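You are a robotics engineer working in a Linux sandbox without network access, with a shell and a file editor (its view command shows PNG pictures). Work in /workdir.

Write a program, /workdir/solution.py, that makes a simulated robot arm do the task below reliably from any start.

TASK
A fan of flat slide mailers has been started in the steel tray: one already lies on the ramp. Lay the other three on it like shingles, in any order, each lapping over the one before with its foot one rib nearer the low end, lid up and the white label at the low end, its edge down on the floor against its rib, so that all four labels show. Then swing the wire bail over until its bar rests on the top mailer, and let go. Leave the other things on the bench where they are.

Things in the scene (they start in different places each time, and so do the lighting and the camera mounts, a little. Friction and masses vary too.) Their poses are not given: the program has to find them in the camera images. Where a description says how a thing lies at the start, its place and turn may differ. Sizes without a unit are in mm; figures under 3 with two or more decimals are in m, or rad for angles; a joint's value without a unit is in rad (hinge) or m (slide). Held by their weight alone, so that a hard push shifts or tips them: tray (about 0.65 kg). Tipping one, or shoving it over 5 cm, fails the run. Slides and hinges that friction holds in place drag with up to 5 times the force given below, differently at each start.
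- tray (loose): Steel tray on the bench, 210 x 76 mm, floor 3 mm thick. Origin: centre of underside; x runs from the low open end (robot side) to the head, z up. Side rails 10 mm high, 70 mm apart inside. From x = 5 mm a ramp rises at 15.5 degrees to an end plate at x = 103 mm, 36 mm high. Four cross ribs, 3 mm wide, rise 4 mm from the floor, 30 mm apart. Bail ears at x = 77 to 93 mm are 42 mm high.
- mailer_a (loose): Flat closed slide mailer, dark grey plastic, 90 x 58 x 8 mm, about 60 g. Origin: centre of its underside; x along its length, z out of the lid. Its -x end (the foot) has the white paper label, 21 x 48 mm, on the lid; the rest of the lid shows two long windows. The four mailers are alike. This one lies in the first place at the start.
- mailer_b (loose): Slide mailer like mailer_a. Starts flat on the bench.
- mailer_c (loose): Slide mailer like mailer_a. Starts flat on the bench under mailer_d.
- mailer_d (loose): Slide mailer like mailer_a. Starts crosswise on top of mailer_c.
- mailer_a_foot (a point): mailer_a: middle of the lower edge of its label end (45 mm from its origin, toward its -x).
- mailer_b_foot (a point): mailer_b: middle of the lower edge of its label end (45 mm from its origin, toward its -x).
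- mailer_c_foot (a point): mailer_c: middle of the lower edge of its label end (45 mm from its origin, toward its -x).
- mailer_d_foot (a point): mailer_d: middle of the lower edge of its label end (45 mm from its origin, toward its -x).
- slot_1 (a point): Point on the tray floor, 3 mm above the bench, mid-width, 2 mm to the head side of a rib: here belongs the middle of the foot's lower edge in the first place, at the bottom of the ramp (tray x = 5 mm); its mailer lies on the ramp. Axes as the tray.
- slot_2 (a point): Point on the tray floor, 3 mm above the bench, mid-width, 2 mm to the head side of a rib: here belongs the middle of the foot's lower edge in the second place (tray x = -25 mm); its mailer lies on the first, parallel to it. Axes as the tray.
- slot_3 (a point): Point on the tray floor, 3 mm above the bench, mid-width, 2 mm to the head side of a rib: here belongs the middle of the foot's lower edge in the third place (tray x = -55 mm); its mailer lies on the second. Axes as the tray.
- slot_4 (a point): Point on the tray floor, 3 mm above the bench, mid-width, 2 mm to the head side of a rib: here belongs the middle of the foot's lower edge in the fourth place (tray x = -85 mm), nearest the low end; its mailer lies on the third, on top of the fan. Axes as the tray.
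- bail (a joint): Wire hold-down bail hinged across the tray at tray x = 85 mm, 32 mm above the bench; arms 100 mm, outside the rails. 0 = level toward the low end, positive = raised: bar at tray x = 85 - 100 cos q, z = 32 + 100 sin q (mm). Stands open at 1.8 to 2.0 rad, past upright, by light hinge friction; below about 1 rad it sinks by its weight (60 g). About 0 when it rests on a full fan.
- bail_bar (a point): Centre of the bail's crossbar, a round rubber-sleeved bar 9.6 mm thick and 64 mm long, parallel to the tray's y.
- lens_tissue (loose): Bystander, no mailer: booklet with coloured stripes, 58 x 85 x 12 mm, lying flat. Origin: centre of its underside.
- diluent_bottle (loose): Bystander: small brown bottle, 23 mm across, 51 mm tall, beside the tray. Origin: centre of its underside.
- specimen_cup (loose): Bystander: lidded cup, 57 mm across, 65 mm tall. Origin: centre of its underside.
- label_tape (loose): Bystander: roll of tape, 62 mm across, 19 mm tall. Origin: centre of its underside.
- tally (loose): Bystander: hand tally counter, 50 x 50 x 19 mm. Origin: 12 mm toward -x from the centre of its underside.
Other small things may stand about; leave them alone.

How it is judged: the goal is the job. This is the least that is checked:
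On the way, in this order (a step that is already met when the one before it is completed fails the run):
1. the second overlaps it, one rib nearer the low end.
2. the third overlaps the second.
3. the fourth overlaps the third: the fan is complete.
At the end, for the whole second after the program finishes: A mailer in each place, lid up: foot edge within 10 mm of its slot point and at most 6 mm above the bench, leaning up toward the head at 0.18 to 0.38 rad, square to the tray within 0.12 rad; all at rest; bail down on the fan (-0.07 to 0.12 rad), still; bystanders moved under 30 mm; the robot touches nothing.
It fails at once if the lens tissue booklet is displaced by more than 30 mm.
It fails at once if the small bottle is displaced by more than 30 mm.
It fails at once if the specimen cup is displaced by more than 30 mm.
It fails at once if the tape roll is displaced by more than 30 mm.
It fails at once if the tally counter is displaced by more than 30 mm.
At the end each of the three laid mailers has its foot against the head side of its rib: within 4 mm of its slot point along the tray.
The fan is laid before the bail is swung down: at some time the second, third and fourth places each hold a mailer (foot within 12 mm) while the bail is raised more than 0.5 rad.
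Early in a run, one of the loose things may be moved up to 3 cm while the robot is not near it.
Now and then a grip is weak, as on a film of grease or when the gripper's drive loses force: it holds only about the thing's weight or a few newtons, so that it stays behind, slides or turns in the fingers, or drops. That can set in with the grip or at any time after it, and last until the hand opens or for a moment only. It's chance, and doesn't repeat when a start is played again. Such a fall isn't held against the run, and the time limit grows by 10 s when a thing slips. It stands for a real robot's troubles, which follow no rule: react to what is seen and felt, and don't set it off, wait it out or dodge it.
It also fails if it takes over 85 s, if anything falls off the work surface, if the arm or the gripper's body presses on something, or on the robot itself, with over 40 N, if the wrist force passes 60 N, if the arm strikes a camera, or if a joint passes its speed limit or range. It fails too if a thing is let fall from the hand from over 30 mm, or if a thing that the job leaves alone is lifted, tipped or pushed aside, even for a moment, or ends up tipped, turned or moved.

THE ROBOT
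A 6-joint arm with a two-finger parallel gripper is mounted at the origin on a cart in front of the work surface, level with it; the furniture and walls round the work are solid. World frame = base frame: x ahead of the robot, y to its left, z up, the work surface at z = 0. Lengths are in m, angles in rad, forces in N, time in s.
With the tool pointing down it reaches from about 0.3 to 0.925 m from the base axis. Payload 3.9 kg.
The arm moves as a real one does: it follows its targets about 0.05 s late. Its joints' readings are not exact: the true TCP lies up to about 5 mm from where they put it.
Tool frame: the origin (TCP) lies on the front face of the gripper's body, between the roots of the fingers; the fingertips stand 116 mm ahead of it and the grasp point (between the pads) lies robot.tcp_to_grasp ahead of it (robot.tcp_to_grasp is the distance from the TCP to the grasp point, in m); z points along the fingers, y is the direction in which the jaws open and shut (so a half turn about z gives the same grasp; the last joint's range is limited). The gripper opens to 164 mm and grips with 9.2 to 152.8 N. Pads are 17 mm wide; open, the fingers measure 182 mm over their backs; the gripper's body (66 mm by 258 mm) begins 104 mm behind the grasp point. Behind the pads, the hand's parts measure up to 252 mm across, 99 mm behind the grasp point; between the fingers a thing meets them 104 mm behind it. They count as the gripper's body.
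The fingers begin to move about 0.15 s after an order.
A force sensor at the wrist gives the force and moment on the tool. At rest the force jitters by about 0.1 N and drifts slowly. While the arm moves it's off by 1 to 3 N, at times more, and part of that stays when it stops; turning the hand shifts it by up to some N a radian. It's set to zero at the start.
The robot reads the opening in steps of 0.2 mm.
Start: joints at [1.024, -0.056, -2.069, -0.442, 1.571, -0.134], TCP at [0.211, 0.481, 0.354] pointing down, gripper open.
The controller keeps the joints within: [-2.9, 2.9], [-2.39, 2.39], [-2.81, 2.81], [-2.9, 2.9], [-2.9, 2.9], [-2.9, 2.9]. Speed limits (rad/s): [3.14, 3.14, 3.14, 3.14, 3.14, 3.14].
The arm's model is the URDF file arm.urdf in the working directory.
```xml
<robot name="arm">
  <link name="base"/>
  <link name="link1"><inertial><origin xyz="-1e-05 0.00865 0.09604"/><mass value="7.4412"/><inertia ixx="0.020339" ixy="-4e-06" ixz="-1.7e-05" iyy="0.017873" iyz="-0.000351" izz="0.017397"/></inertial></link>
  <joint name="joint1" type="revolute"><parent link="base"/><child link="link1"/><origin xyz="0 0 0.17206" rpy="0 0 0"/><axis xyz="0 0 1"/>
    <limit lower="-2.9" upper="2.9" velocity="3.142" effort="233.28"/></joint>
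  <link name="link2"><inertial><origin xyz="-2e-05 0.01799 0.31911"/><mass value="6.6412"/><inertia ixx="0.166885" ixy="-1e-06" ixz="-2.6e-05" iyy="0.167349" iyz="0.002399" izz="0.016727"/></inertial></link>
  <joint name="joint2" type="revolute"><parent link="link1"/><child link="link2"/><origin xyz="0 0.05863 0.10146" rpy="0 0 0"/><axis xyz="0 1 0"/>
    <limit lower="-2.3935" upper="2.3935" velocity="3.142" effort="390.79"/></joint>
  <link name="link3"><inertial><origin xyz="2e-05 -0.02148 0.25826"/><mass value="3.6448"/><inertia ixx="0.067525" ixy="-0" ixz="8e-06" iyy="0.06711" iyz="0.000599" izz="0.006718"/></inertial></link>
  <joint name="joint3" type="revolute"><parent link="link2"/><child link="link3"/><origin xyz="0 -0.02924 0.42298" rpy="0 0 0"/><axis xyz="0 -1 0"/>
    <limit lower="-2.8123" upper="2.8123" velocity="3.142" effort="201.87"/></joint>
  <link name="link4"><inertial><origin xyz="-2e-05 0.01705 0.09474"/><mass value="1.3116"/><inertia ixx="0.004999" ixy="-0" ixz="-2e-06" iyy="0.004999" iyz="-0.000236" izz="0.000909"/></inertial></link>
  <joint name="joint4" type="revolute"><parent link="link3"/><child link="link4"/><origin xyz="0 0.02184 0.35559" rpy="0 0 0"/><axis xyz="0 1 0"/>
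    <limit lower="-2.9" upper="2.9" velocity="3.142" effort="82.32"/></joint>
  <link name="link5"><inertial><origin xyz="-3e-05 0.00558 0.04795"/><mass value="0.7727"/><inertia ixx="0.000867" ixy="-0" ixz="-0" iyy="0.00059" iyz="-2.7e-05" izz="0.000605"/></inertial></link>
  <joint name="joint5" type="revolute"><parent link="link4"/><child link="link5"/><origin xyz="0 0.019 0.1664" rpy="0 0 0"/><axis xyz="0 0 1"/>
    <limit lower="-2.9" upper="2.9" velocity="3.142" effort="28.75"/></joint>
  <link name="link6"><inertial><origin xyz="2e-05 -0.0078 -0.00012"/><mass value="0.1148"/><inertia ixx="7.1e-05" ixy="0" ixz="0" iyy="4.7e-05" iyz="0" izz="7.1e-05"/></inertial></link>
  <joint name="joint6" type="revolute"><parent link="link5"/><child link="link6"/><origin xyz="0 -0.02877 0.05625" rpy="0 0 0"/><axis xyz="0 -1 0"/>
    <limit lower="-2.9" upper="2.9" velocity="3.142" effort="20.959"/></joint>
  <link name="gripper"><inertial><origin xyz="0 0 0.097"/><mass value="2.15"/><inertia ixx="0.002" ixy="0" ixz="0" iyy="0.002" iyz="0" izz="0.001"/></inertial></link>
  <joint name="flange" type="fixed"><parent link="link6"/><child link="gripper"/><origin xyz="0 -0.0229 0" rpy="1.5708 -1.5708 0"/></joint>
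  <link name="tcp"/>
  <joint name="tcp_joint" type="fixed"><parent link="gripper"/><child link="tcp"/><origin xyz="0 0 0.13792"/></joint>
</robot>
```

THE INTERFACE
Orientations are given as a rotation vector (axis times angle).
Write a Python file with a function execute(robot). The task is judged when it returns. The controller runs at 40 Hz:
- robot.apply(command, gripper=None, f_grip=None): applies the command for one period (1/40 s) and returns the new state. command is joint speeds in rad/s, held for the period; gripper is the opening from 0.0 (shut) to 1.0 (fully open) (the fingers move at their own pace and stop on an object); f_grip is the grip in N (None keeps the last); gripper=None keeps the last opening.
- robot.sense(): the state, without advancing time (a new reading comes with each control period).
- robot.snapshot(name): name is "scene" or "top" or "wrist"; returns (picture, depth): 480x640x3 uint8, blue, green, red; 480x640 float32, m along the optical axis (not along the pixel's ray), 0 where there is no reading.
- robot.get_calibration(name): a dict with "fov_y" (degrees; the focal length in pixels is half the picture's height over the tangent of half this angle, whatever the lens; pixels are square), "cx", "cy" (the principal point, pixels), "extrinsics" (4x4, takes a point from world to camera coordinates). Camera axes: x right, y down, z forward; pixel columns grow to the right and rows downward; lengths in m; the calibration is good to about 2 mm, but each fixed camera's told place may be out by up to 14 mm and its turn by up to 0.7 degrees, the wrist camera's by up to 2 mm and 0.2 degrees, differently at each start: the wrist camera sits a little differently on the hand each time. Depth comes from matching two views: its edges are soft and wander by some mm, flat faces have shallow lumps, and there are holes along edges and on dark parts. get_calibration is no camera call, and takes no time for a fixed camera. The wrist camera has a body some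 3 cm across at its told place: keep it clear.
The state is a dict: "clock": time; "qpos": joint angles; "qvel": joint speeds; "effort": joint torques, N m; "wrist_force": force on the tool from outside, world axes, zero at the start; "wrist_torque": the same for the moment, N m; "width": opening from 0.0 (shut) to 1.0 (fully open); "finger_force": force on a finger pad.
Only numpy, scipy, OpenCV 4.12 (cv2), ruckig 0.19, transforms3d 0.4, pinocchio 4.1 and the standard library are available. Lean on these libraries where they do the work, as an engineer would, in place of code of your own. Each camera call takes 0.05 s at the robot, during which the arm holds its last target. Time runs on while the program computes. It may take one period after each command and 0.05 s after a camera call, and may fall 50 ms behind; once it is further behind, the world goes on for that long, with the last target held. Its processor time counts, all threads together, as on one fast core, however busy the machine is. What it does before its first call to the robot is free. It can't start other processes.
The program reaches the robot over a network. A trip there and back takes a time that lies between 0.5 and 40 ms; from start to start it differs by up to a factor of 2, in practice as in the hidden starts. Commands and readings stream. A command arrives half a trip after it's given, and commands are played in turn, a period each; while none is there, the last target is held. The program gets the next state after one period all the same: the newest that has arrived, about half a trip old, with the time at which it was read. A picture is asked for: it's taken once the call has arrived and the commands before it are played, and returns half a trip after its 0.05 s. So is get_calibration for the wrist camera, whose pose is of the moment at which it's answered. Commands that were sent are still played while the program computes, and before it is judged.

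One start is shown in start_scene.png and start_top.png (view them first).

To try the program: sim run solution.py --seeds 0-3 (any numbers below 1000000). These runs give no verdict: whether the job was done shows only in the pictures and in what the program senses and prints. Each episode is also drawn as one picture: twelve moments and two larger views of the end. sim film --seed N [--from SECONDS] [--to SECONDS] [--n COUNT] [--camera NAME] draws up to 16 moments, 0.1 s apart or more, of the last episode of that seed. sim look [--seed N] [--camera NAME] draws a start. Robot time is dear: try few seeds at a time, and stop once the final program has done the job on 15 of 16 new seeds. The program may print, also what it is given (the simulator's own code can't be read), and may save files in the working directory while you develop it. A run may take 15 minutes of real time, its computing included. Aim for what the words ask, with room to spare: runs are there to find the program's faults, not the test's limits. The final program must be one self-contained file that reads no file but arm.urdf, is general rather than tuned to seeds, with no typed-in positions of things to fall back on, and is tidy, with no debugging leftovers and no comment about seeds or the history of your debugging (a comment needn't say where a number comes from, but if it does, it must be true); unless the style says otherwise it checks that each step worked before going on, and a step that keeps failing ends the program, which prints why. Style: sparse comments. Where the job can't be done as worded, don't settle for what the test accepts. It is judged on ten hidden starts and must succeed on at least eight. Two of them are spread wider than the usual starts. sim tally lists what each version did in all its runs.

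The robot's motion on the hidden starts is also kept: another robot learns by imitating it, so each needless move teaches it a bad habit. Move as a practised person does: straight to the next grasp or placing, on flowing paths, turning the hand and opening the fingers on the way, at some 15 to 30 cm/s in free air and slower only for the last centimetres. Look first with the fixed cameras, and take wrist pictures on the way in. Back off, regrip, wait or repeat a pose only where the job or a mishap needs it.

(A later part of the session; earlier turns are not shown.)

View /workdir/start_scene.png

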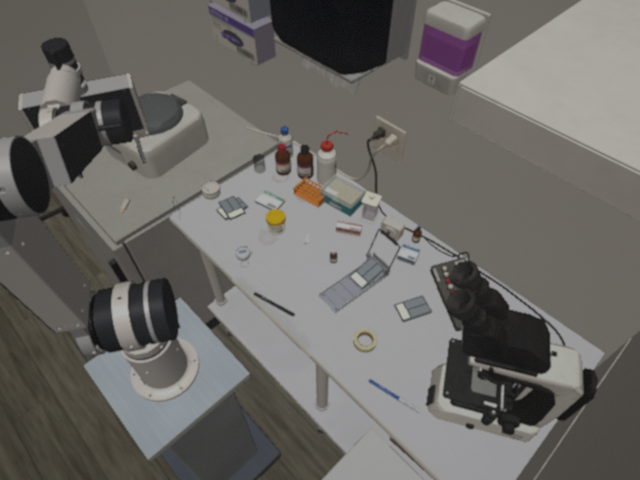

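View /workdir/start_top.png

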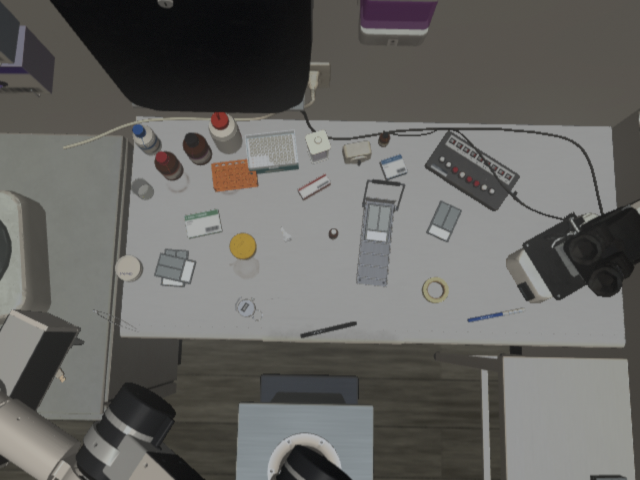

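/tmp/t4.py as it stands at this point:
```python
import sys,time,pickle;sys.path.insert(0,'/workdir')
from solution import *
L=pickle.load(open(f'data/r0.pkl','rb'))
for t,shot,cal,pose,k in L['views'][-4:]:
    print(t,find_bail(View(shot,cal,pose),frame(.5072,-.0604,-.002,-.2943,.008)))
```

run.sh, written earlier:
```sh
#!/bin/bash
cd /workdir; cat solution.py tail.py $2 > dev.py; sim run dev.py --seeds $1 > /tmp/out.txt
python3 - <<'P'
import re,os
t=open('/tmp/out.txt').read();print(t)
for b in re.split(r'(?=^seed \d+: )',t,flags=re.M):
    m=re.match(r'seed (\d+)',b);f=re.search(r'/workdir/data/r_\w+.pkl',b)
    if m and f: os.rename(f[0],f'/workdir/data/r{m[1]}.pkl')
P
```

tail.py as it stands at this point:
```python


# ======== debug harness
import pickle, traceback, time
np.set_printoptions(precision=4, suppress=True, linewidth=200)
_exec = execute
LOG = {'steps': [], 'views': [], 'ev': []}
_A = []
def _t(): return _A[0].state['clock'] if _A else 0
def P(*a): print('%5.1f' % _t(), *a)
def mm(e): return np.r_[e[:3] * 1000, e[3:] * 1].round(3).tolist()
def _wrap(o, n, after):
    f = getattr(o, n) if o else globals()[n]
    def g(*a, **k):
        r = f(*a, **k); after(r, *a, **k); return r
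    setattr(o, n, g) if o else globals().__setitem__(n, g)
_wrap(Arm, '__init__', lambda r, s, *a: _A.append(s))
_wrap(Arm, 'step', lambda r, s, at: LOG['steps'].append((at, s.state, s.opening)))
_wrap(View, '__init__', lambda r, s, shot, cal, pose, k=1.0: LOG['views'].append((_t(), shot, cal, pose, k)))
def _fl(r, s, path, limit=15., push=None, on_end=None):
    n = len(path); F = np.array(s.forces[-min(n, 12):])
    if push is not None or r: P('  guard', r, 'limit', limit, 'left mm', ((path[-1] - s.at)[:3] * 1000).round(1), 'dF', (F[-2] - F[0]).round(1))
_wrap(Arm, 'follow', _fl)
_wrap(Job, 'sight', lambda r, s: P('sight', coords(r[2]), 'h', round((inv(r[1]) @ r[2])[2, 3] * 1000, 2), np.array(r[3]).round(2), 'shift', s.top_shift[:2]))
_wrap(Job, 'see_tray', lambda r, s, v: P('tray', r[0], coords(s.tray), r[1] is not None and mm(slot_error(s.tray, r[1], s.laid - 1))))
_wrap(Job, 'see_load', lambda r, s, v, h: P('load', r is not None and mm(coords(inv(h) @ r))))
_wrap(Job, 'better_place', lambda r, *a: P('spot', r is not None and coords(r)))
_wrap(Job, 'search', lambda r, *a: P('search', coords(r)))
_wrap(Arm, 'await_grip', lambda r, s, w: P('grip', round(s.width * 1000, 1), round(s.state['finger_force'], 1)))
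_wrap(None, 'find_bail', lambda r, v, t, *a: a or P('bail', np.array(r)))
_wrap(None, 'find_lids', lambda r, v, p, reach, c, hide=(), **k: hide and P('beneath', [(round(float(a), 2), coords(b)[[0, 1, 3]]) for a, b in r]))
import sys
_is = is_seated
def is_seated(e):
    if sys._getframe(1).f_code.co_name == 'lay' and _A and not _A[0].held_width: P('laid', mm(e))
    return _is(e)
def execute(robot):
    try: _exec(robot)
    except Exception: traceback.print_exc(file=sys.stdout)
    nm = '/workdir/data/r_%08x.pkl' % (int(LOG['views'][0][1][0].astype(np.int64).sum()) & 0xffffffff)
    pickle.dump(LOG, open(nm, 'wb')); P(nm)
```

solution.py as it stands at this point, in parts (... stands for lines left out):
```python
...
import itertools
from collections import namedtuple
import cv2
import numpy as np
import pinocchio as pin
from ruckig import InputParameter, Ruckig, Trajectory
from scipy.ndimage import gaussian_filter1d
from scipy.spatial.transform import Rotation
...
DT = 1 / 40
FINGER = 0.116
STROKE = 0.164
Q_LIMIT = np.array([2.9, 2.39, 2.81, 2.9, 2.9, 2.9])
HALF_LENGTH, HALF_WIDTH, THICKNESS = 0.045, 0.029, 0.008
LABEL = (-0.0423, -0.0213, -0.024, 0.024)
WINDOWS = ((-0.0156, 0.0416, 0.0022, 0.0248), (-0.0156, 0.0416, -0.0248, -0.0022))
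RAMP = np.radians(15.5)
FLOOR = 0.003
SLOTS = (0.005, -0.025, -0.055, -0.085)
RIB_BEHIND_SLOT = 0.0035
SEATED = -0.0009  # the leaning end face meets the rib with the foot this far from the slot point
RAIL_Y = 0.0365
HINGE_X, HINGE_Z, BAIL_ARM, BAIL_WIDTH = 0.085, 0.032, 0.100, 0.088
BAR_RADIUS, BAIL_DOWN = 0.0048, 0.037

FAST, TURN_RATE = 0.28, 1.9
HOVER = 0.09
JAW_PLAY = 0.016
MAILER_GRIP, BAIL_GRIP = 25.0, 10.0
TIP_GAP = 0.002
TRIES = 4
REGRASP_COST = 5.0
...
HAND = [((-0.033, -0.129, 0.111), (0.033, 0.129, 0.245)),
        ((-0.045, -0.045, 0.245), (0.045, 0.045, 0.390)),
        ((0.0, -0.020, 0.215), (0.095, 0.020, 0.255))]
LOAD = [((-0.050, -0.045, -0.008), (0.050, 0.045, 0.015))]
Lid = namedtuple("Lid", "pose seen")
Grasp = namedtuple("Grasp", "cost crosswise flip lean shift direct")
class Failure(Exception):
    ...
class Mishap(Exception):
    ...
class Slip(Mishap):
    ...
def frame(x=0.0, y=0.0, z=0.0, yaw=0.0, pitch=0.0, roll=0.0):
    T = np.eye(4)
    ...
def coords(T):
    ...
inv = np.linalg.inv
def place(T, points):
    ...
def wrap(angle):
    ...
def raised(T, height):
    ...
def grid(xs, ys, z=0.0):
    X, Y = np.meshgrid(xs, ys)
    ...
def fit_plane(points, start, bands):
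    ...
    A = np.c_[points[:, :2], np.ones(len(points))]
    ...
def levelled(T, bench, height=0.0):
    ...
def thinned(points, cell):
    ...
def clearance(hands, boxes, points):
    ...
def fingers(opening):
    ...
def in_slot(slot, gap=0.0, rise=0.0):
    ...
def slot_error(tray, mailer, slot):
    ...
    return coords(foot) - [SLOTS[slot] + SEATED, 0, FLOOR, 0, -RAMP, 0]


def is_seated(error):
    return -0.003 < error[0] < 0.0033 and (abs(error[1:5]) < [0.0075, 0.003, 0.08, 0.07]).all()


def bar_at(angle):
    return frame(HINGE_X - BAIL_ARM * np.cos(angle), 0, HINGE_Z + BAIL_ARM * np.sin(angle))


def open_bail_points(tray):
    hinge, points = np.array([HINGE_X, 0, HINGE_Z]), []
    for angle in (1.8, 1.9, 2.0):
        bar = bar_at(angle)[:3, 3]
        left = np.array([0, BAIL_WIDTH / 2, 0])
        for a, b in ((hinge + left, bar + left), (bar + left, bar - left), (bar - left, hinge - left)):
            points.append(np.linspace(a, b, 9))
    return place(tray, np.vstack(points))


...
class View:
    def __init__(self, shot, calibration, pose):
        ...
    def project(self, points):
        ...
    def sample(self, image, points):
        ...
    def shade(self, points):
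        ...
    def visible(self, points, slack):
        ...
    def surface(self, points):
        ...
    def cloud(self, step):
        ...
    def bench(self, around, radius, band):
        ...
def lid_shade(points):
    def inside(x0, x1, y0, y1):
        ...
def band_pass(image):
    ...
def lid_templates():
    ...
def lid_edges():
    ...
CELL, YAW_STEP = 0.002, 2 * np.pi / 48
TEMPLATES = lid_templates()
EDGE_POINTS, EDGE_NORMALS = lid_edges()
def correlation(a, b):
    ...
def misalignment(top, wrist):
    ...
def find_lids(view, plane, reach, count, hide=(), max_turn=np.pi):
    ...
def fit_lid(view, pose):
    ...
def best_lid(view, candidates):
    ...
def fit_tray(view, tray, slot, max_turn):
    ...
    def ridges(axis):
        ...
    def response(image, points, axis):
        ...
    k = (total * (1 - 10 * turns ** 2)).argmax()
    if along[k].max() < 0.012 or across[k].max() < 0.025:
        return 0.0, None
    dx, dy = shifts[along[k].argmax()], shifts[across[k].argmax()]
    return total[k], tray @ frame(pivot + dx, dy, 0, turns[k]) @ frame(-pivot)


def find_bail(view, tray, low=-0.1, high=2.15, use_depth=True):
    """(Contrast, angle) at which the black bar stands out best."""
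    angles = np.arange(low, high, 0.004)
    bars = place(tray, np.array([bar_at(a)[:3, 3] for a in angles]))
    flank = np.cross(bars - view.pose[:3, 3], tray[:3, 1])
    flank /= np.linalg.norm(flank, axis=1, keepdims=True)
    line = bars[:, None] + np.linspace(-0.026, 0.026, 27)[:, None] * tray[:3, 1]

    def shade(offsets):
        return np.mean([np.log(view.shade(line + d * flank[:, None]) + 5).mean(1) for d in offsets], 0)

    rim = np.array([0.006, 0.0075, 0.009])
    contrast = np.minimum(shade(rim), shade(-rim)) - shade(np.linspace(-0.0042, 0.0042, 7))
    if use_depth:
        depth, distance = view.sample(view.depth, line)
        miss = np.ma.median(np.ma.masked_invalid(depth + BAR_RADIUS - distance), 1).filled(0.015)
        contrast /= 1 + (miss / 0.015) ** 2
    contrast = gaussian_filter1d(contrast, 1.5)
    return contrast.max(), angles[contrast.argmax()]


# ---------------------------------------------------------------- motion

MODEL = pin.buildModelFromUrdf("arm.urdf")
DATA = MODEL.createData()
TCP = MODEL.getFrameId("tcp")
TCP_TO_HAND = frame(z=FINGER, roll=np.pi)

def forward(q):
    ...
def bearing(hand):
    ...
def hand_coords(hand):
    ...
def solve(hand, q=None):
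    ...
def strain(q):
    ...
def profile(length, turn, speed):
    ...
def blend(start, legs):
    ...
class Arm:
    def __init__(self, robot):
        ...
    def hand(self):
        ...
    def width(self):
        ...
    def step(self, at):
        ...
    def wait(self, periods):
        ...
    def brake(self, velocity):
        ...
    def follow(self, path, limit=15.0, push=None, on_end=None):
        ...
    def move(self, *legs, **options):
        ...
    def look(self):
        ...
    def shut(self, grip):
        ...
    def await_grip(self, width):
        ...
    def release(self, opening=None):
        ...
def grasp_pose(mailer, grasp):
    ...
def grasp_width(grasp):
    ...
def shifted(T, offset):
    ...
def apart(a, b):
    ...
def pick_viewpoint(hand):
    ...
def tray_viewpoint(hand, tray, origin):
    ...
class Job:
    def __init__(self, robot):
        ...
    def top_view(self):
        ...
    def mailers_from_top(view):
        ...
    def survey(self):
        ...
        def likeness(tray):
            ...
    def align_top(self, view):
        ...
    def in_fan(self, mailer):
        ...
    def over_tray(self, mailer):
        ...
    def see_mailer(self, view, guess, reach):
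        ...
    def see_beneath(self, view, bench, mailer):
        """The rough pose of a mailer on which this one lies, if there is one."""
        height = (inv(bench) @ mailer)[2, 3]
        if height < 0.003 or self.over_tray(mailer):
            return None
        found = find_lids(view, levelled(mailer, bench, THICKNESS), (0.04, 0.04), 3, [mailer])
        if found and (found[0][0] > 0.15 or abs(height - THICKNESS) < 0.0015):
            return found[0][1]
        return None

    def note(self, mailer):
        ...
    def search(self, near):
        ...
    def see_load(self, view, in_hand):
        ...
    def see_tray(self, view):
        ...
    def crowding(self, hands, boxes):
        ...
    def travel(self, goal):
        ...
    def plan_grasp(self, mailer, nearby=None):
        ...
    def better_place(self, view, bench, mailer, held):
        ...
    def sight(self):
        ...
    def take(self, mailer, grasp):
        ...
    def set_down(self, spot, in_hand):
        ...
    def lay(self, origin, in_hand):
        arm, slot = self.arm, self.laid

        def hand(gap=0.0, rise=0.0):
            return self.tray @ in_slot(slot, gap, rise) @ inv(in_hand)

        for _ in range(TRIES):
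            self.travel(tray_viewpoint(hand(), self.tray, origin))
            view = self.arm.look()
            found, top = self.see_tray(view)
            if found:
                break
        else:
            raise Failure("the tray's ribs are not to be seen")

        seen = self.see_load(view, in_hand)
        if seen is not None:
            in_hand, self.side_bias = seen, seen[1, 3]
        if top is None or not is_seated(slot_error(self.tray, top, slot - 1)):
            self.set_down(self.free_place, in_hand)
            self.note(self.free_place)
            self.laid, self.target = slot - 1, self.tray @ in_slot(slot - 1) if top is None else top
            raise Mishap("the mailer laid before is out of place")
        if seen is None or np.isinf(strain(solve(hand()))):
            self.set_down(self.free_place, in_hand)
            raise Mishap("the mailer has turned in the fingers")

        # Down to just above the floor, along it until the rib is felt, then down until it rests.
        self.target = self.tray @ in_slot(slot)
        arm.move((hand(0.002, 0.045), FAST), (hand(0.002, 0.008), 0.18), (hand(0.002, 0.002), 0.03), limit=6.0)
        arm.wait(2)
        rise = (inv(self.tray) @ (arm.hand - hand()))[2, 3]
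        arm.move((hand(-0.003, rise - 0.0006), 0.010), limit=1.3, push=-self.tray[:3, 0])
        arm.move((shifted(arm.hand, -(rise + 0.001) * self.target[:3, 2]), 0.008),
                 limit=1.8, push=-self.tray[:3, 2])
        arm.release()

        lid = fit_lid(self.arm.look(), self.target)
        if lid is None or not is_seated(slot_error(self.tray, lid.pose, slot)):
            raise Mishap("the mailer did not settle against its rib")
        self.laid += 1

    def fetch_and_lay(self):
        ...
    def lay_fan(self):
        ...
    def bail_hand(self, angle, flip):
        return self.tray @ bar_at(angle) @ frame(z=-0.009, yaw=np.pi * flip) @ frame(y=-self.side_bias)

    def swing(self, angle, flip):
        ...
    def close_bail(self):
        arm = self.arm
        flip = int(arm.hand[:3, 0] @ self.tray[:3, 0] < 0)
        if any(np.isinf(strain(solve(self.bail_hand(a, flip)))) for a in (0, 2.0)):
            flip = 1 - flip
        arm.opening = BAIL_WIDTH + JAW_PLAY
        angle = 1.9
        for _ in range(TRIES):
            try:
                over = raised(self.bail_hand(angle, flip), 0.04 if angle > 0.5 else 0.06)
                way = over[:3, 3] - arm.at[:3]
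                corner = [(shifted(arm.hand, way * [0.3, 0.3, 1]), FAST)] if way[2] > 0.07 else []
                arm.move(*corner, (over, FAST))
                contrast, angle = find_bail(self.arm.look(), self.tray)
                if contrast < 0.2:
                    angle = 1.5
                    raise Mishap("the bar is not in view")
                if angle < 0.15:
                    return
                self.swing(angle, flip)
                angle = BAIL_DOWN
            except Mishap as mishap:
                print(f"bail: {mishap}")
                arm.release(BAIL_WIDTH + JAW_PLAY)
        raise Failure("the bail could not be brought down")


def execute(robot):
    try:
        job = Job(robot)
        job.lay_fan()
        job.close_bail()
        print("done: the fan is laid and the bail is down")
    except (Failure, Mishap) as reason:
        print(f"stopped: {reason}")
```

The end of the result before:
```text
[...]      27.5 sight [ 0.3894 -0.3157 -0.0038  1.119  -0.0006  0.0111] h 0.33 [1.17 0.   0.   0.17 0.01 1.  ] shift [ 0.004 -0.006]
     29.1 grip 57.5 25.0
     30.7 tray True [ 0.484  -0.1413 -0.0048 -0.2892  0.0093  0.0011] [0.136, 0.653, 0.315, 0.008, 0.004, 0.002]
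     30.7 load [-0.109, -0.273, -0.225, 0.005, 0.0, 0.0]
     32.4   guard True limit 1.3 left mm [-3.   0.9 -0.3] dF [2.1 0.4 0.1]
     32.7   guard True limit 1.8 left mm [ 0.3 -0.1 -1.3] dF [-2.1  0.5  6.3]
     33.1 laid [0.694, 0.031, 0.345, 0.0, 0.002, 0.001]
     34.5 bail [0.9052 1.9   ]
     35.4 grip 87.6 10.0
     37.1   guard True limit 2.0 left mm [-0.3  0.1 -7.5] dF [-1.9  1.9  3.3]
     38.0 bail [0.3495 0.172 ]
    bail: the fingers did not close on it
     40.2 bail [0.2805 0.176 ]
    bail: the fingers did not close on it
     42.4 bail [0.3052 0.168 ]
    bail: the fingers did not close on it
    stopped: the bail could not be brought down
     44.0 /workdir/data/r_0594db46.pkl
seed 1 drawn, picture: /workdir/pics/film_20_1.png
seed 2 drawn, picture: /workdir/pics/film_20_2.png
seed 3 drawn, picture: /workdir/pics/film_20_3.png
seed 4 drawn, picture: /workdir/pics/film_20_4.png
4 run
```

```bash
cd /workdir; cat > /tmp/t4.py <<'E'
import sys,time,pickle;sys.path.insert(0,'/workdir')
from solution import *
np.set_printoptions(precision=1,suppress=True,linewidth=220)
out=[]
for sd,tt,tr in((1,30.4,[0.5672,-0.1385,-0.0024,0.1452,0.0088,0.0026]),(2,29.9,[0.5485,-0.1477,-0.0011,-0.2606,0.0083,-0.0034]),(3,28.5,[0.4742,-0.2104,-0.0009,-0.0155,0.0078,0.0068]),(4,38,[0.484,-0.1413,-0.0048,-0.2892,0.0093,0.0011])):
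    L=pickle.load(open(f'data/r{sd}.pkl','rb'))
    t,shot,cal,pose,k=min(L['views'],key=lambda v:abs(v[0]-tt));v=View(shot,cal,pose);T=frame(*tr)
    im=cv2.resize(shot[0][140:310,250:390],None,fx=3,fy=3,interpolation=cv2.INTER_CUBIC);im=(255*(im/255)**.6).astype('u1')
    for q in(.037,):
        for y in (-.032,.032):
            u=v.project(place(T@bar_at(q),np.array([0,y,0])))[0];cv2.circle(im,(int((u[0]-250)*3+1),int((u[1]-140)*3+1)),3,(0,0,255),-1)
    P=place(inv(T),v.cloud(1));P=P[(abs(P[:,1])<.024)&(abs(P[:,0])<.1)]*1000
    pr=np.zeros((350,420,3),'u1')
    for x,y,z in P: pr[int(340-z*6)%350,int(x*6+300)%420]=255*(x<20 and x>-50)
    b=bar_at(.037)[:3,3]*1000;cv2.circle(pr,(int(b[0]*6+300),int(340-b[2]*6)),29,(0,0,255),1)
    out.append(np.vstack([im,pr]))
cv2.imwrite('/tmp/a.png',np.hstack(out))
E
python3 /tmp/t4.py
```

View /tmp/a.png

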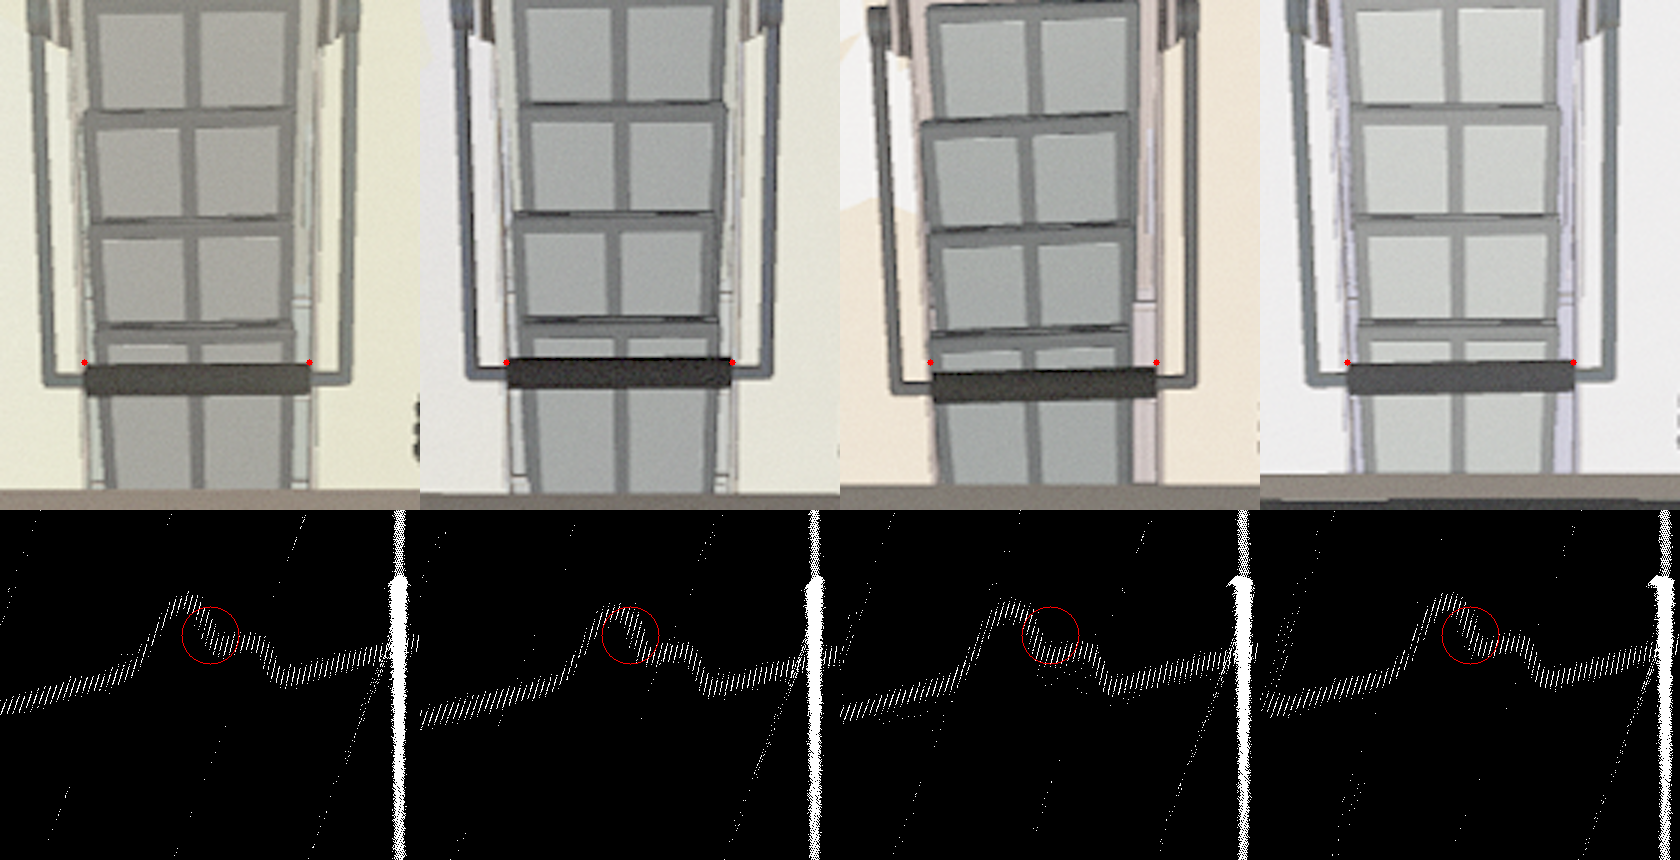

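```bash
cd /workdir; python3 - <<'E'
s=open('solution.py').read()
def R(a,b):
    global s
    assert a in s,a
    s=s.replace(a,b)
a=s.index("def find_bail");b=s.index("# ---------------------------------------------------------------- motion")
s=s[:a]+'''def find_bail(view, tray, low=-0.1, high=2.15, use_depth=True):
    """(Contrast, angle) at which the black bar stands out best."""
    angles, radii = np.arange(low, high, 0.006), BAIL_ARM + np.linspace(-0.008, 0.008, 9)
    bars = place(tray, bar_at(angles, radii[:, None]).reshape(-1, 3))
    flank = np.cross(bars - view.pose[:3, 3], tray[:3, 1])
    flank /= np.linalg.norm(flank, axis=1, keepdims=True)
    line = bars[:, None] + np.linspace(-0.024, 0.024, 9)[:, None] * tray[:3, 1]

    def shade(offsets):
        return np.mean([np.log(view.shade(line + d * flank[:, None]) + 5).mean(1) for d in offsets], 0)

    rim = np.array([0.006, 0.0085])
    contrast = np.minimum(shade(rim), shade(-rim)) - shade(np.linspace(-0.004, 0.004, 5))
    if use_depth:
        depth, distance = view.sample(view.depth, line)
        miss = np.ma.median(np.ma.masked_invalid(depth + BAR_RADIUS - distance), 1).filled(0.01)
        contrast /= 1 + (miss / 0.008) ** 2
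    contrast = gaussian_filter1d(contrast.reshape(len(radii), -1).max(0), 1.5)
    return contrast.max(), angles[contrast.argmax()]


'''+s[b:]
R('''def bar_at(angle):
    return frame(HINGE_X - BAIL_ARM * np.cos(angle), 0, HINGE_Z + BAIL_ARM * np.sin(angle))
''','''def bar_at(angle, radius=BAIL_ARM):
    x, z = HINGE_X - radius * np.cos(angle), HINGE_Z + radius * np.sin(angle)
    return np.stack([x, 0 * x, z], -1)
''')
R("bar_at(angle)[:3, 3]","bar_at(angle)")
R("return self.tray @ bar_at(angle) @ frame(z=-0.009, yaw=np.pi * flip) @ frame(y=-self.side_bias)",
  "pivot = self.tray @ frame(*bar_at(angle, BAIL_PIVOT))\n        return pivot @ frame(z=-0.006, yaw=np.pi * flip) @ frame(y=-self.side_bias)")
R("BAR_RADIUS, BAIL_DOWN = 0.0048, 0.037\n","BAR_RADIUS, BAIL_DOWN = 0.0048, 0.037\nBAIL_PIVOT = 0.096  # held by its corners, the bail turns in the pads about this radius\n")
a=s.index("        arm.opening = BAIL_WIDTH + JAW_PLAY\n        angle");b=s.index("def execute")
s=s[:a]+'''        arm.opening = BAIL_WIDTH + JAW_PLAY
        overview = self.tray @ frame(0.11 if flip else 0.02, 0, 0.17, np.pi * flip)
        viewpoint = raised(self.bail_hand(1.9, flip), 0.04)
        for _ in range(TRIES):
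            try:
                way = viewpoint[:3, 3] - arm.at[:3]
                corner = [(shifted(arm.hand, way * [0.3, 0.3, 1]), FAST)] if way[2] > 0.07 else []
                arm.move(*corner, (viewpoint, FAST))
                contrast, angle = find_bail(arm.look(), self.tray)
                if contrast < 0.15:
                    raise Mishap("the bar is not in view")
                if angle < 0.11:
                    return
                self.swing(angle, flip)
                viewpoint = raised(arm.hand, 0.06)
            except Mishap as mishap:
                print(f"bail: {mishap}")
                arm.release(BAIL_WIDTH + JAW_PLAY)
                viewpoint = overview
        raise Failure("the bail could not be brought down")


'''+s[b:]
R("hand(0.002, 0.045), FAST), (hand(0.002, 0.008), 0.18), (hand(0.002, 0.002)","hand(0.0027, 0.045), FAST), (hand(0.0027, 0.008), 0.18), (hand(0.0027, 0.0021)")
R("rise - 0.0006","rise - 0.0008")
a=s.index("        found = find_lids(view, levelled(mailer");b=s.index("    def note(")
s=s[:a]+'''        if any(apart(m, mailer) < 0.03 for m in self.loose):
            return None
        outline = grid(np.linspace(-0.042, 0.042, 29), np.linspace(-0.026, 0.026, 19), THICKNESS)

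        def rating(found):
            heights = place(inv(bench), view.surface(place(found[1], outline)))[..., 2]
            return found[0] - 2 * np.mean(heights < THICKNESS / 2)

        best = max(find_lids(view, levelled(mailer, bench, THICKNESS), (0.04, 0.04), 4, [mailer]),
                   key=rating, default=None)
        if best and (rating(best) > 0.1 or abs(height - THICKNESS) < 0.0015):
            return best[1]
        return None

'''+s[b:]
R('''        if height < 0.003 or self.over_tray(mailer):
            return None
        if any(apart(m, mailer) < 0.03 for m in self.loose):
''','''        if height < 0.003 or self.over_tray(mailer) or any(apart(m, mailer) < 0.03 for m in self.loose):
''')
open('solution.py','w').write(s)
t=open('tail.py').read()
t=t.replace("_wrap(None, 'find_lids'","#")
t=t.replace("import sys\n","""_wrap(Job, 'see_beneath', lambda r, *a: r is not None and P('beneath', coords(r)[[0, 1, 3]]))
_J = []
_wrap(Job, '__init__', lambda r, s, *a: _J.append(s))
def after(): pass
def _fin():
    j = _J[0]; t, shot, cal, pose, _ = LOG['views'][-1]; v = View(shot, cal, pose)
    P('fan', [(lambda l: l and mm(slot_error(j.tray, l.pose, k))[:4])(fit_lid(v, j.tray @ in_slot(k))) for k in (1, 2, 3)])
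import sys
""").replace("    try: _exec(robot)\n","    try: _exec(robot); _fin(); after()\n")
open('tail.py','w').write(t)
E
cat > touch.py <<'E'
def after():
    j=_J[0];arm=j.arm;m=j.free_place;m=frame(m[0,3],m[1,3],0,bearing(m))
    if m[1,3]<-.3: m=shifted(m,[0,.03,0])
    arm.opening=.02
    j.travel(raised(m,.09));b=arm.look().bench(m[:2,3],.14,.0015);m=levelled(m,b)
    for lean in (0,.42):
        h=m@frame(pitch=lean)
        arm.move((raised(h,.02),FAST),(raised(h,.007),.05));arm.wait(4)
        n=len(LOG['steps']);arm.move((raised(h,-.004),.005),limit=1.5,push=np.array([0,0,-1.]))
        P('touch',lean,round((inv(b)@forward(LOG['steps'][-2][1]['qpos']))[2,3]*1000,2));arm.move((raised(h,.02),FAST))
E
./run.sh 5-8 touch.py
```

```text
seed 5: ran (37.97 s, 0.62 s of it while the program computed)
  peaks (forces smoothed over 0.04 s; joint_speed as a share of its limit): {'wrist_N': 12.58, 'joint_speed': 0.8}
  printed:
      1.8 sight [ 0.4386  0.3117  0.0079 -0.2218  0.0018 -0.0062] h 8.1 [0.73 0.   0.   0.17 0.01 1.  ] shift [ 0.002 -0.004]
      1.8 beneath [ 0.4348  0.3043 -1.1323]
      3.4 grip 56.5 25.0
      5.6 tray True [ 0.5251 -0.1422 -0.0003 -0.1878  0.0085 -0.0014] [-0.427, -0.279, -0.444, 0.017, -0.005, -0.0]
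      5.6 load [0.053, -0.55, -0.678, 0.001, -0.0, -0.0]
      7.5   guard True limit 1.3 left mm [-1.8  0.3 -0.2] dF [1.4 0.2 0.2]
      7.9   guard True limit 1.8 left mm [ 0.2 -0.  -0.7] dF [-1.8  0.3  3.4]
      8.2 laid [-0.718, 0.131, -0.978, 0.001, 0.0, 0.004]
      9.6 sight [ 0.4114 -0.2465  0.0001  0.0844  0.0048  0.0041] h 0.25 [0.61 0.   0.   0.17 0.01 1.  ] shift [ 0.002 -0.004]
     11.1 grip 56.5 25.0
     12.2 tray True [ 0.5233 -0.1434 -0.0006 -0.1874  0.0084  0.0012] [-0.022, 1.691, -0.317, 0.003, -0.004, 0.003]
     12.2 load [0.419, 0.183, -0.984, 0.001, 0.0, 0.0]
     13.9   guard True limit 1.3 left mm [-3.3  0.6 -0.4] dF [1.4 0.3 0.5]
     14.4   guard True limit 1.8 left mm [ 0.1 -0.  -0.5] dF [-2.5  0.9  4.2]
     14.7 laid [1.131, -0.011, -1.064, -0.003, -0.005, 0.001]
     17.1 sight [ 0.4334  0.3036 -0.0007 -1.1312 -0.0043 -0.0076] h 0.18 [0.54 0.   0.   0.17 0.   1.  ] shift [ 0.002 -0.004]
     18.6 grip 56.5 25.0
     20.8 tray True [ 0.5243 -0.1435 -0.0007 -0.187   0.0076 -0.0012] [-0.249, 0.403, -0.288, -0.002, -0.001, 0.002]
     20.8 load [-0.652, 0.391, -0.735, 0.002, 0.0, -0.0]
     22.7   guard True limit 1.3 left mm [-1.6  0.3 -0.2] dF [ 1.2  0.1 -0. ]
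     23.1   guard True limit 1.8 left mm [ 0.1 -0.  -0.5] dF [-2.7  0.4  4.2]
     23.4 laid [-0.443, -0.593, -0.923, 0.004, 0.003, 0.002]
     24.9 bail [1.0954 1.796 ]
     25.8 grip 87.6 10.0
     27.8   guard True limit 2.0 left mm [-0.2  0.  -3.3] dF [-0.5 -0.2  2.8]
     28.7 bail [1.6938 0.044 ]
    done: the fan is laid and the bail is down
     28.7 fan [None, None, [0.131, -0.152, -0.492, -0.023]]
     33.8   guard True limit 1.5 left mm [ 0.   0.  -1.9] dF [-4.6 -3.1  9.5]
     33.8 touch 0 -1.81
     36.3   guard True limit 1.5 left mm [ 0.   0.  -6.5] dF [-0.3 -0.1  2.7]
     36.3 touch 0.42 2.74
     36.7 /workdir/data/r_0598d0ae.pkl
seed 6: ran (39.63 s, 0.7 s of it while the program computed)
  peaks (forces smoothed over 0.04 s; joint_speed as a share of its limit): {'wrist_N': 11.61, 'joint_speed': 0.79}
  printed:
      1.9 sight [0.5452 0.3818 0.0067 1.5755 0.0206 0.0053] h 8.33 [0.68 0.   0.   0.17 0.01 1.  ] shift [ 0.016 -0.008]
      1.9 beneath [0.5532 0.3797 0.4072]
      3.6 grip 57.0 25.0
      6.1 tray True [ 0.4854 -0.1423 -0.0024 -0.1472  0.0087 -0.0004] [0.651, 1.24, 0.317, 0.017, 0.007, 0.001]
      6.1 load [0.35, -0.434, 0.871, -0.001, 0.0, 0.0]
      7.8   guard True limit 1.3 left mm [-3.5  0.5 -0.5] dF [1.6 0.  0.3]
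      8.0   guard True limit 1.8 left mm [ 0.5 -0.1 -2.1] dF [-2.1  0.6  5.8]
      8.3 laid [0.218, -0.054, 0.689, 0.005, 0.004, -0.001]
     10.4 sight [ 0.4397  0.1906 -0.0019  2.0632  0.0036  0.011 ] h 0.17 [0.44 0.   0.   0.17 0.   1.  ] shift [ 0.016 -0.008]
     12.0 grip 57.2 25.0
     14.1 tray True [ 0.4854 -0.1427 -0.0026 -0.1468  0.0086  0.0001] [1.073, 0.41, 0.163, 0.003, 0.003, 0.006]
     14.1 load [0.665, 0.173, 0.826, 0.002, -0.0, -0.0]
     15.8   guard True limit 1.3 left mm [-3.1  0.5 -0.4] dF [ 1.4 -0.1 -0.1]
     16.1   guard True limit 1.8 left mm [ 0.5 -0.1 -1.9] dF [-3.4  0.9  7.1]
     16.4 laid [0.402, 0.082, 0.609, 0.0, 0.003, 0.003]
     19.2 sight [ 0.552   0.3791 -0.0008  0.4133  0.007  -0.0078] h 0.61 [0.95 0.   0.   0.3  0.01 1.  ] shift [ 0.016 -0.008]
     20.7 grip 56.8 25.0
     23.2 tray True [ 0.4846 -0.1426 -0.0025 -0.1438  0.0091  0.0009] [1.391, 0.064, -0.038, -0.001, -0.002, 0.002]
     23.2 load [0.86, -0.059, 0.832, -0.002, 0.0, 0.0]
     24.9   guard True limit 1.3 left mm [-3.6  0.5 -0.5] dF [1.5 0.2 0.6]
     25.1   guard True limit 1.8 left mm [ 0.5 -0.1 -2.1] dF [-1.1  1.3  4.7]
     25.5 laid [0.627, -0.338, 0.538, 0.005, 0.0, 0.005]
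     26.9 bail [1.5047 1.994 ]
     27.8 grip 87.6 10.0
     29.9   guard True limit 2.0 left mm [-0.2  0.  -3.3] dF [-1.8  0.2  5.1]
     30.8 bail [1.457 0.056]
    done: the fan is laid and the bail is down
     30.8 fan [None, None, [-0.964, -1.121, 0.021, -0.011]]
     35.8   guard True limit 1.5 left mm [ 0.   0.  -3.8] dF [-5.  -3.6  8.1]
     35.8 touch 0 0.18
     37.9   guard True limit 1.5 left mm [ 0.   0.  -8.4] dF [ 0.1 -0.5  1.6]
     37.9 touch 0.42 4.72
     38.3 /workdir/data/r_05733a61.pkl
seed 7: ran (39.51 s, 0.77 s of it while the program computed)
  peaks (forces smoothed over 0.04 s; joint_speed as a share of its limit): {'wrist_N': 11.55, 'joint_speed': 0.79}
  printed:
      3.9 sight [ 0.4254 -0.378   0.0072  2.8946 -0.0062 -0.002 ] h 8.04 [2.62 0.   0.   0.17 0.02 1.  ] shift [0.014 0.   ]
      3.9 beneath [ 0.4322 -0.3756  1.7021]
      5.6 grip 56.3 25.0
      8.1 tray True [ 0.5439 -0.1545 -0.0001 -0.1954  0.0103 -0.0003] [-1.01, -1.0, -0.151, 0.0, 0.001, 0.003]
      8.1 load [-1.181, 0.409, -0.365, 0.018, 0.0, -0.0]
     10.0   guard True limit 1.3 left mm [-1.6  0.3 -0.2] dF [1.8 0.5 0.2]
     10.4   guard True limit 1.8 left mm [ 0.1 -0.  -0.5] dF [-2.3  0.9  3.5]
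     10.8 laid [-0.097, -0.52, -0.328, 0.002, 0.003, -0.004]
     12.3 sight [ 0.5998 -0.3455  0.0004  0.964   0.0048  0.0091] h 0.03 [4.41 0.   0.   0.17 0.02 1.  ] shift [0.014 0.   ]
     13.8 grip 56.0 25.0
     15.2 tray True [ 0.5437 -0.1531 -0.0003 -0.198   0.0107  0.0005] [-0.717, -0.837, -0.164, -0.003, 0.001, 0.007]
     15.2 load [0.813, -0.453, -1.723, 0.025, -0.046, -0.0]
     17.0   guard True limit 1.3 left mm [-3.   0.6 -0.4] dF [ 1.2 -0.2 -0. ]
     17.4   guard True limit 1.8 left mm [ 0.2 -0.  -0.9] dF [-1.9  0.6  4.1]
     17.7 laid [0.295, 0.181, 0.387, -0.004, 0.011, -0.007]
     19.6 sight [ 0.431  -0.376  -0.0004  1.6854 -0.0037  0.0085] h 0.07 [1.14 0.   0.   0.17 0.01 1.  ] shift [0.014 0.   ]
     21.1 grip 56.3 25.0
     22.9 tray True [ 0.5436 -0.1534 -0.0008 -0.1954  0.0103  0.0004] [-0.713, 1.955, -0.134, -0.016, 0.0, 0.004]
     22.9 load [-0.423, 0.57, -0.533, 0.015, 0.0, 0.0]
     24.8   guard True limit 1.3 left mm [-2.1  0.4 -0.3] dF [1.7 0.5 0.9]
     25.2   guard True limit 1.8 left mm [ 0.2 -0.  -0.7] dF [-3.3  0.8  4.5]
     25.5 laid [-0.016, 0.036, -0.475, -0.008, -0.001, -0.002]
     26.9 bail [1.4719 1.844 ]
     27.9 grip 87.6 10.0
     29.9   guard True limit 2.0 left mm [-0.1  0.  -1.9] dF [-2.1  0.3  6.7]
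     30.9 bail [1.5146 0.026 ]
    done: the fan is laid and the bail is down
     30.9 fan [None, None, [-1.225, -0.17, 0.206, 0.004]]
     35.2   guard True limit 1.5 left mm [ 0.   0.  -1.5] dF [-2.8  2.3  7.7]
     35.2 touch 0 -2.17
     37.8   guard True limit 1.5 left mm [ 0.   0.  -6.1] dF [0.1 0.4 1.9]
     37.8 touch 0.42 2.39
     38.2 /workdir/data/r_058226e8.pkl
seed 8: ran (36.4 s, 0.73 s of it while the program computed)
  peaks (forces smoothed over 0.04 s; joint_speed as a share of its limit): {'wrist_N': 10.32, 'joint_speed': 0.79}
  printed:
      2.2 sight [ 0.4356  0.2409 -0.0008 -1.7669 -0.0077 -0.0064] h 0.06 [0.75 0.   0.   0.17 0.   1.  ] shift [-0.004  0.   ]
      3.8 grip 56.5 25.0
      5.8 tray True [ 0.5391 -0.1258 -0.0009  0.032   0.0083 -0.0014] [-0.034, 1.055, 0.078, 0.023, 0.002, -0.005]
      5.8 load [-0.656, 0.849, -0.193, 0.002, 0.0, -0.0]
      7.7   guard True limit 1.3 left mm [-1.9 -0.1 -0.2] dF [1.9 0.8 1. ]
      8.0   guard True limit 1.8 left mm [ 0.2  0.  -0.9] dF [-5.1  0.6  9. ]
      8.3 laid [-0.555, -0.499, -0.239, 0.002, 0.003, 0.004]
     10.0 sight [ 0.5964 -0.3447  0.008   0.5674  0.006   0.0054] h 8.1 [0.68 0.   0.   0.17 0.01 1.  ] shift [-0.004  0.   ]
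     10.0 beneath [ 0.5997 -0.3425 -0.6025]
     11.5 grip 56.5 25.0
     12.9 tray True [ 0.5376 -0.1252 -0.001   0.035   0.0087  0.0014] [0.515, -0.456, -0.105, -0.001, 0.002, 0.001]
     12.9 load [0.67, -0.441, -0.066, 0.002, 0.0, 0.0]
     14.6   guard True limit 1.3 left mm [-3.8 -0.1 -0.5] dF [ 1.4  0.6 -0.2]
     15.0   guard True limit 1.8 left mm [ 0.2  0.  -0.7] dF [-4.2  0.1  8. ]
     15.3 laid [1.024, -0.152, -0.112, -0.001, 0.005, -0.002]
     17.0 sight [ 0.6002 -0.3441  0.0001 -0.6053  0.0084 -0.0036] h 0.1 [0.59 0.   0.   0.17 0.01 1.  ] shift [-0.004  0.   ]
     18.6 grip 56.8 25.0
     20.1 tray True [ 0.5376 -0.1256 -0.0012  0.0354  0.0081  0.0015] [0.432, 0.982, -0.048, -0.002, 0.0, 0.004]
     20.1 load [-0.31, -0.08, 0.106, 0.004, -0.0, -0.0]
     21.8   guard True limit 1.3 left mm [-3.3 -0.1 -0.4] dF [1.7 0.5 0.7]
     22.2   guard True limit 1.8 left mm [ 0.2  0.  -0.9] dF [-3.5  0.3  6.9]
     22.5 laid [0.809, 0.055, -0.068, -0.001, 0.005, 0.005]
     24.0 bail [1.1584 1.97  ]
     24.9 grip 87.6 10.0
     27.1   guard True limit 2.0 left mm [-0.1 -0.  -2.5] dF [-0.2  0.2  1.7]
     28.0 bail [1.3575 0.02  ]
    done: the fan is laid and the bail is down
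     28.0 fan [None, None, [-1.018, 0.441, 0.371, -0.012]]
     32.2   guard True limit 1.5 left mm [ 0.   0.  -2.1] dF [-1.3  0.9  3.1]
     32.2 touch 0 -1.48
     34.6   guard True limit 1.5 left mm [ 0.   0.  -6.6] dF [-0.7  0.7  2.3]
     34.6 touch 0.42 2.98
     35.0 /workdir/data/r_05b69475.pkl
seed 5 drawn, picture: /workdir/pics/film_24_5.png
seed 6 drawn, picture: /workdir/pics/film_24_6.png
seed 7 drawn, picture: /workdir/pics/film_24_7.png
seed 8 drawn, picture: /workdir/pics/film_24_8.png
4 run
```

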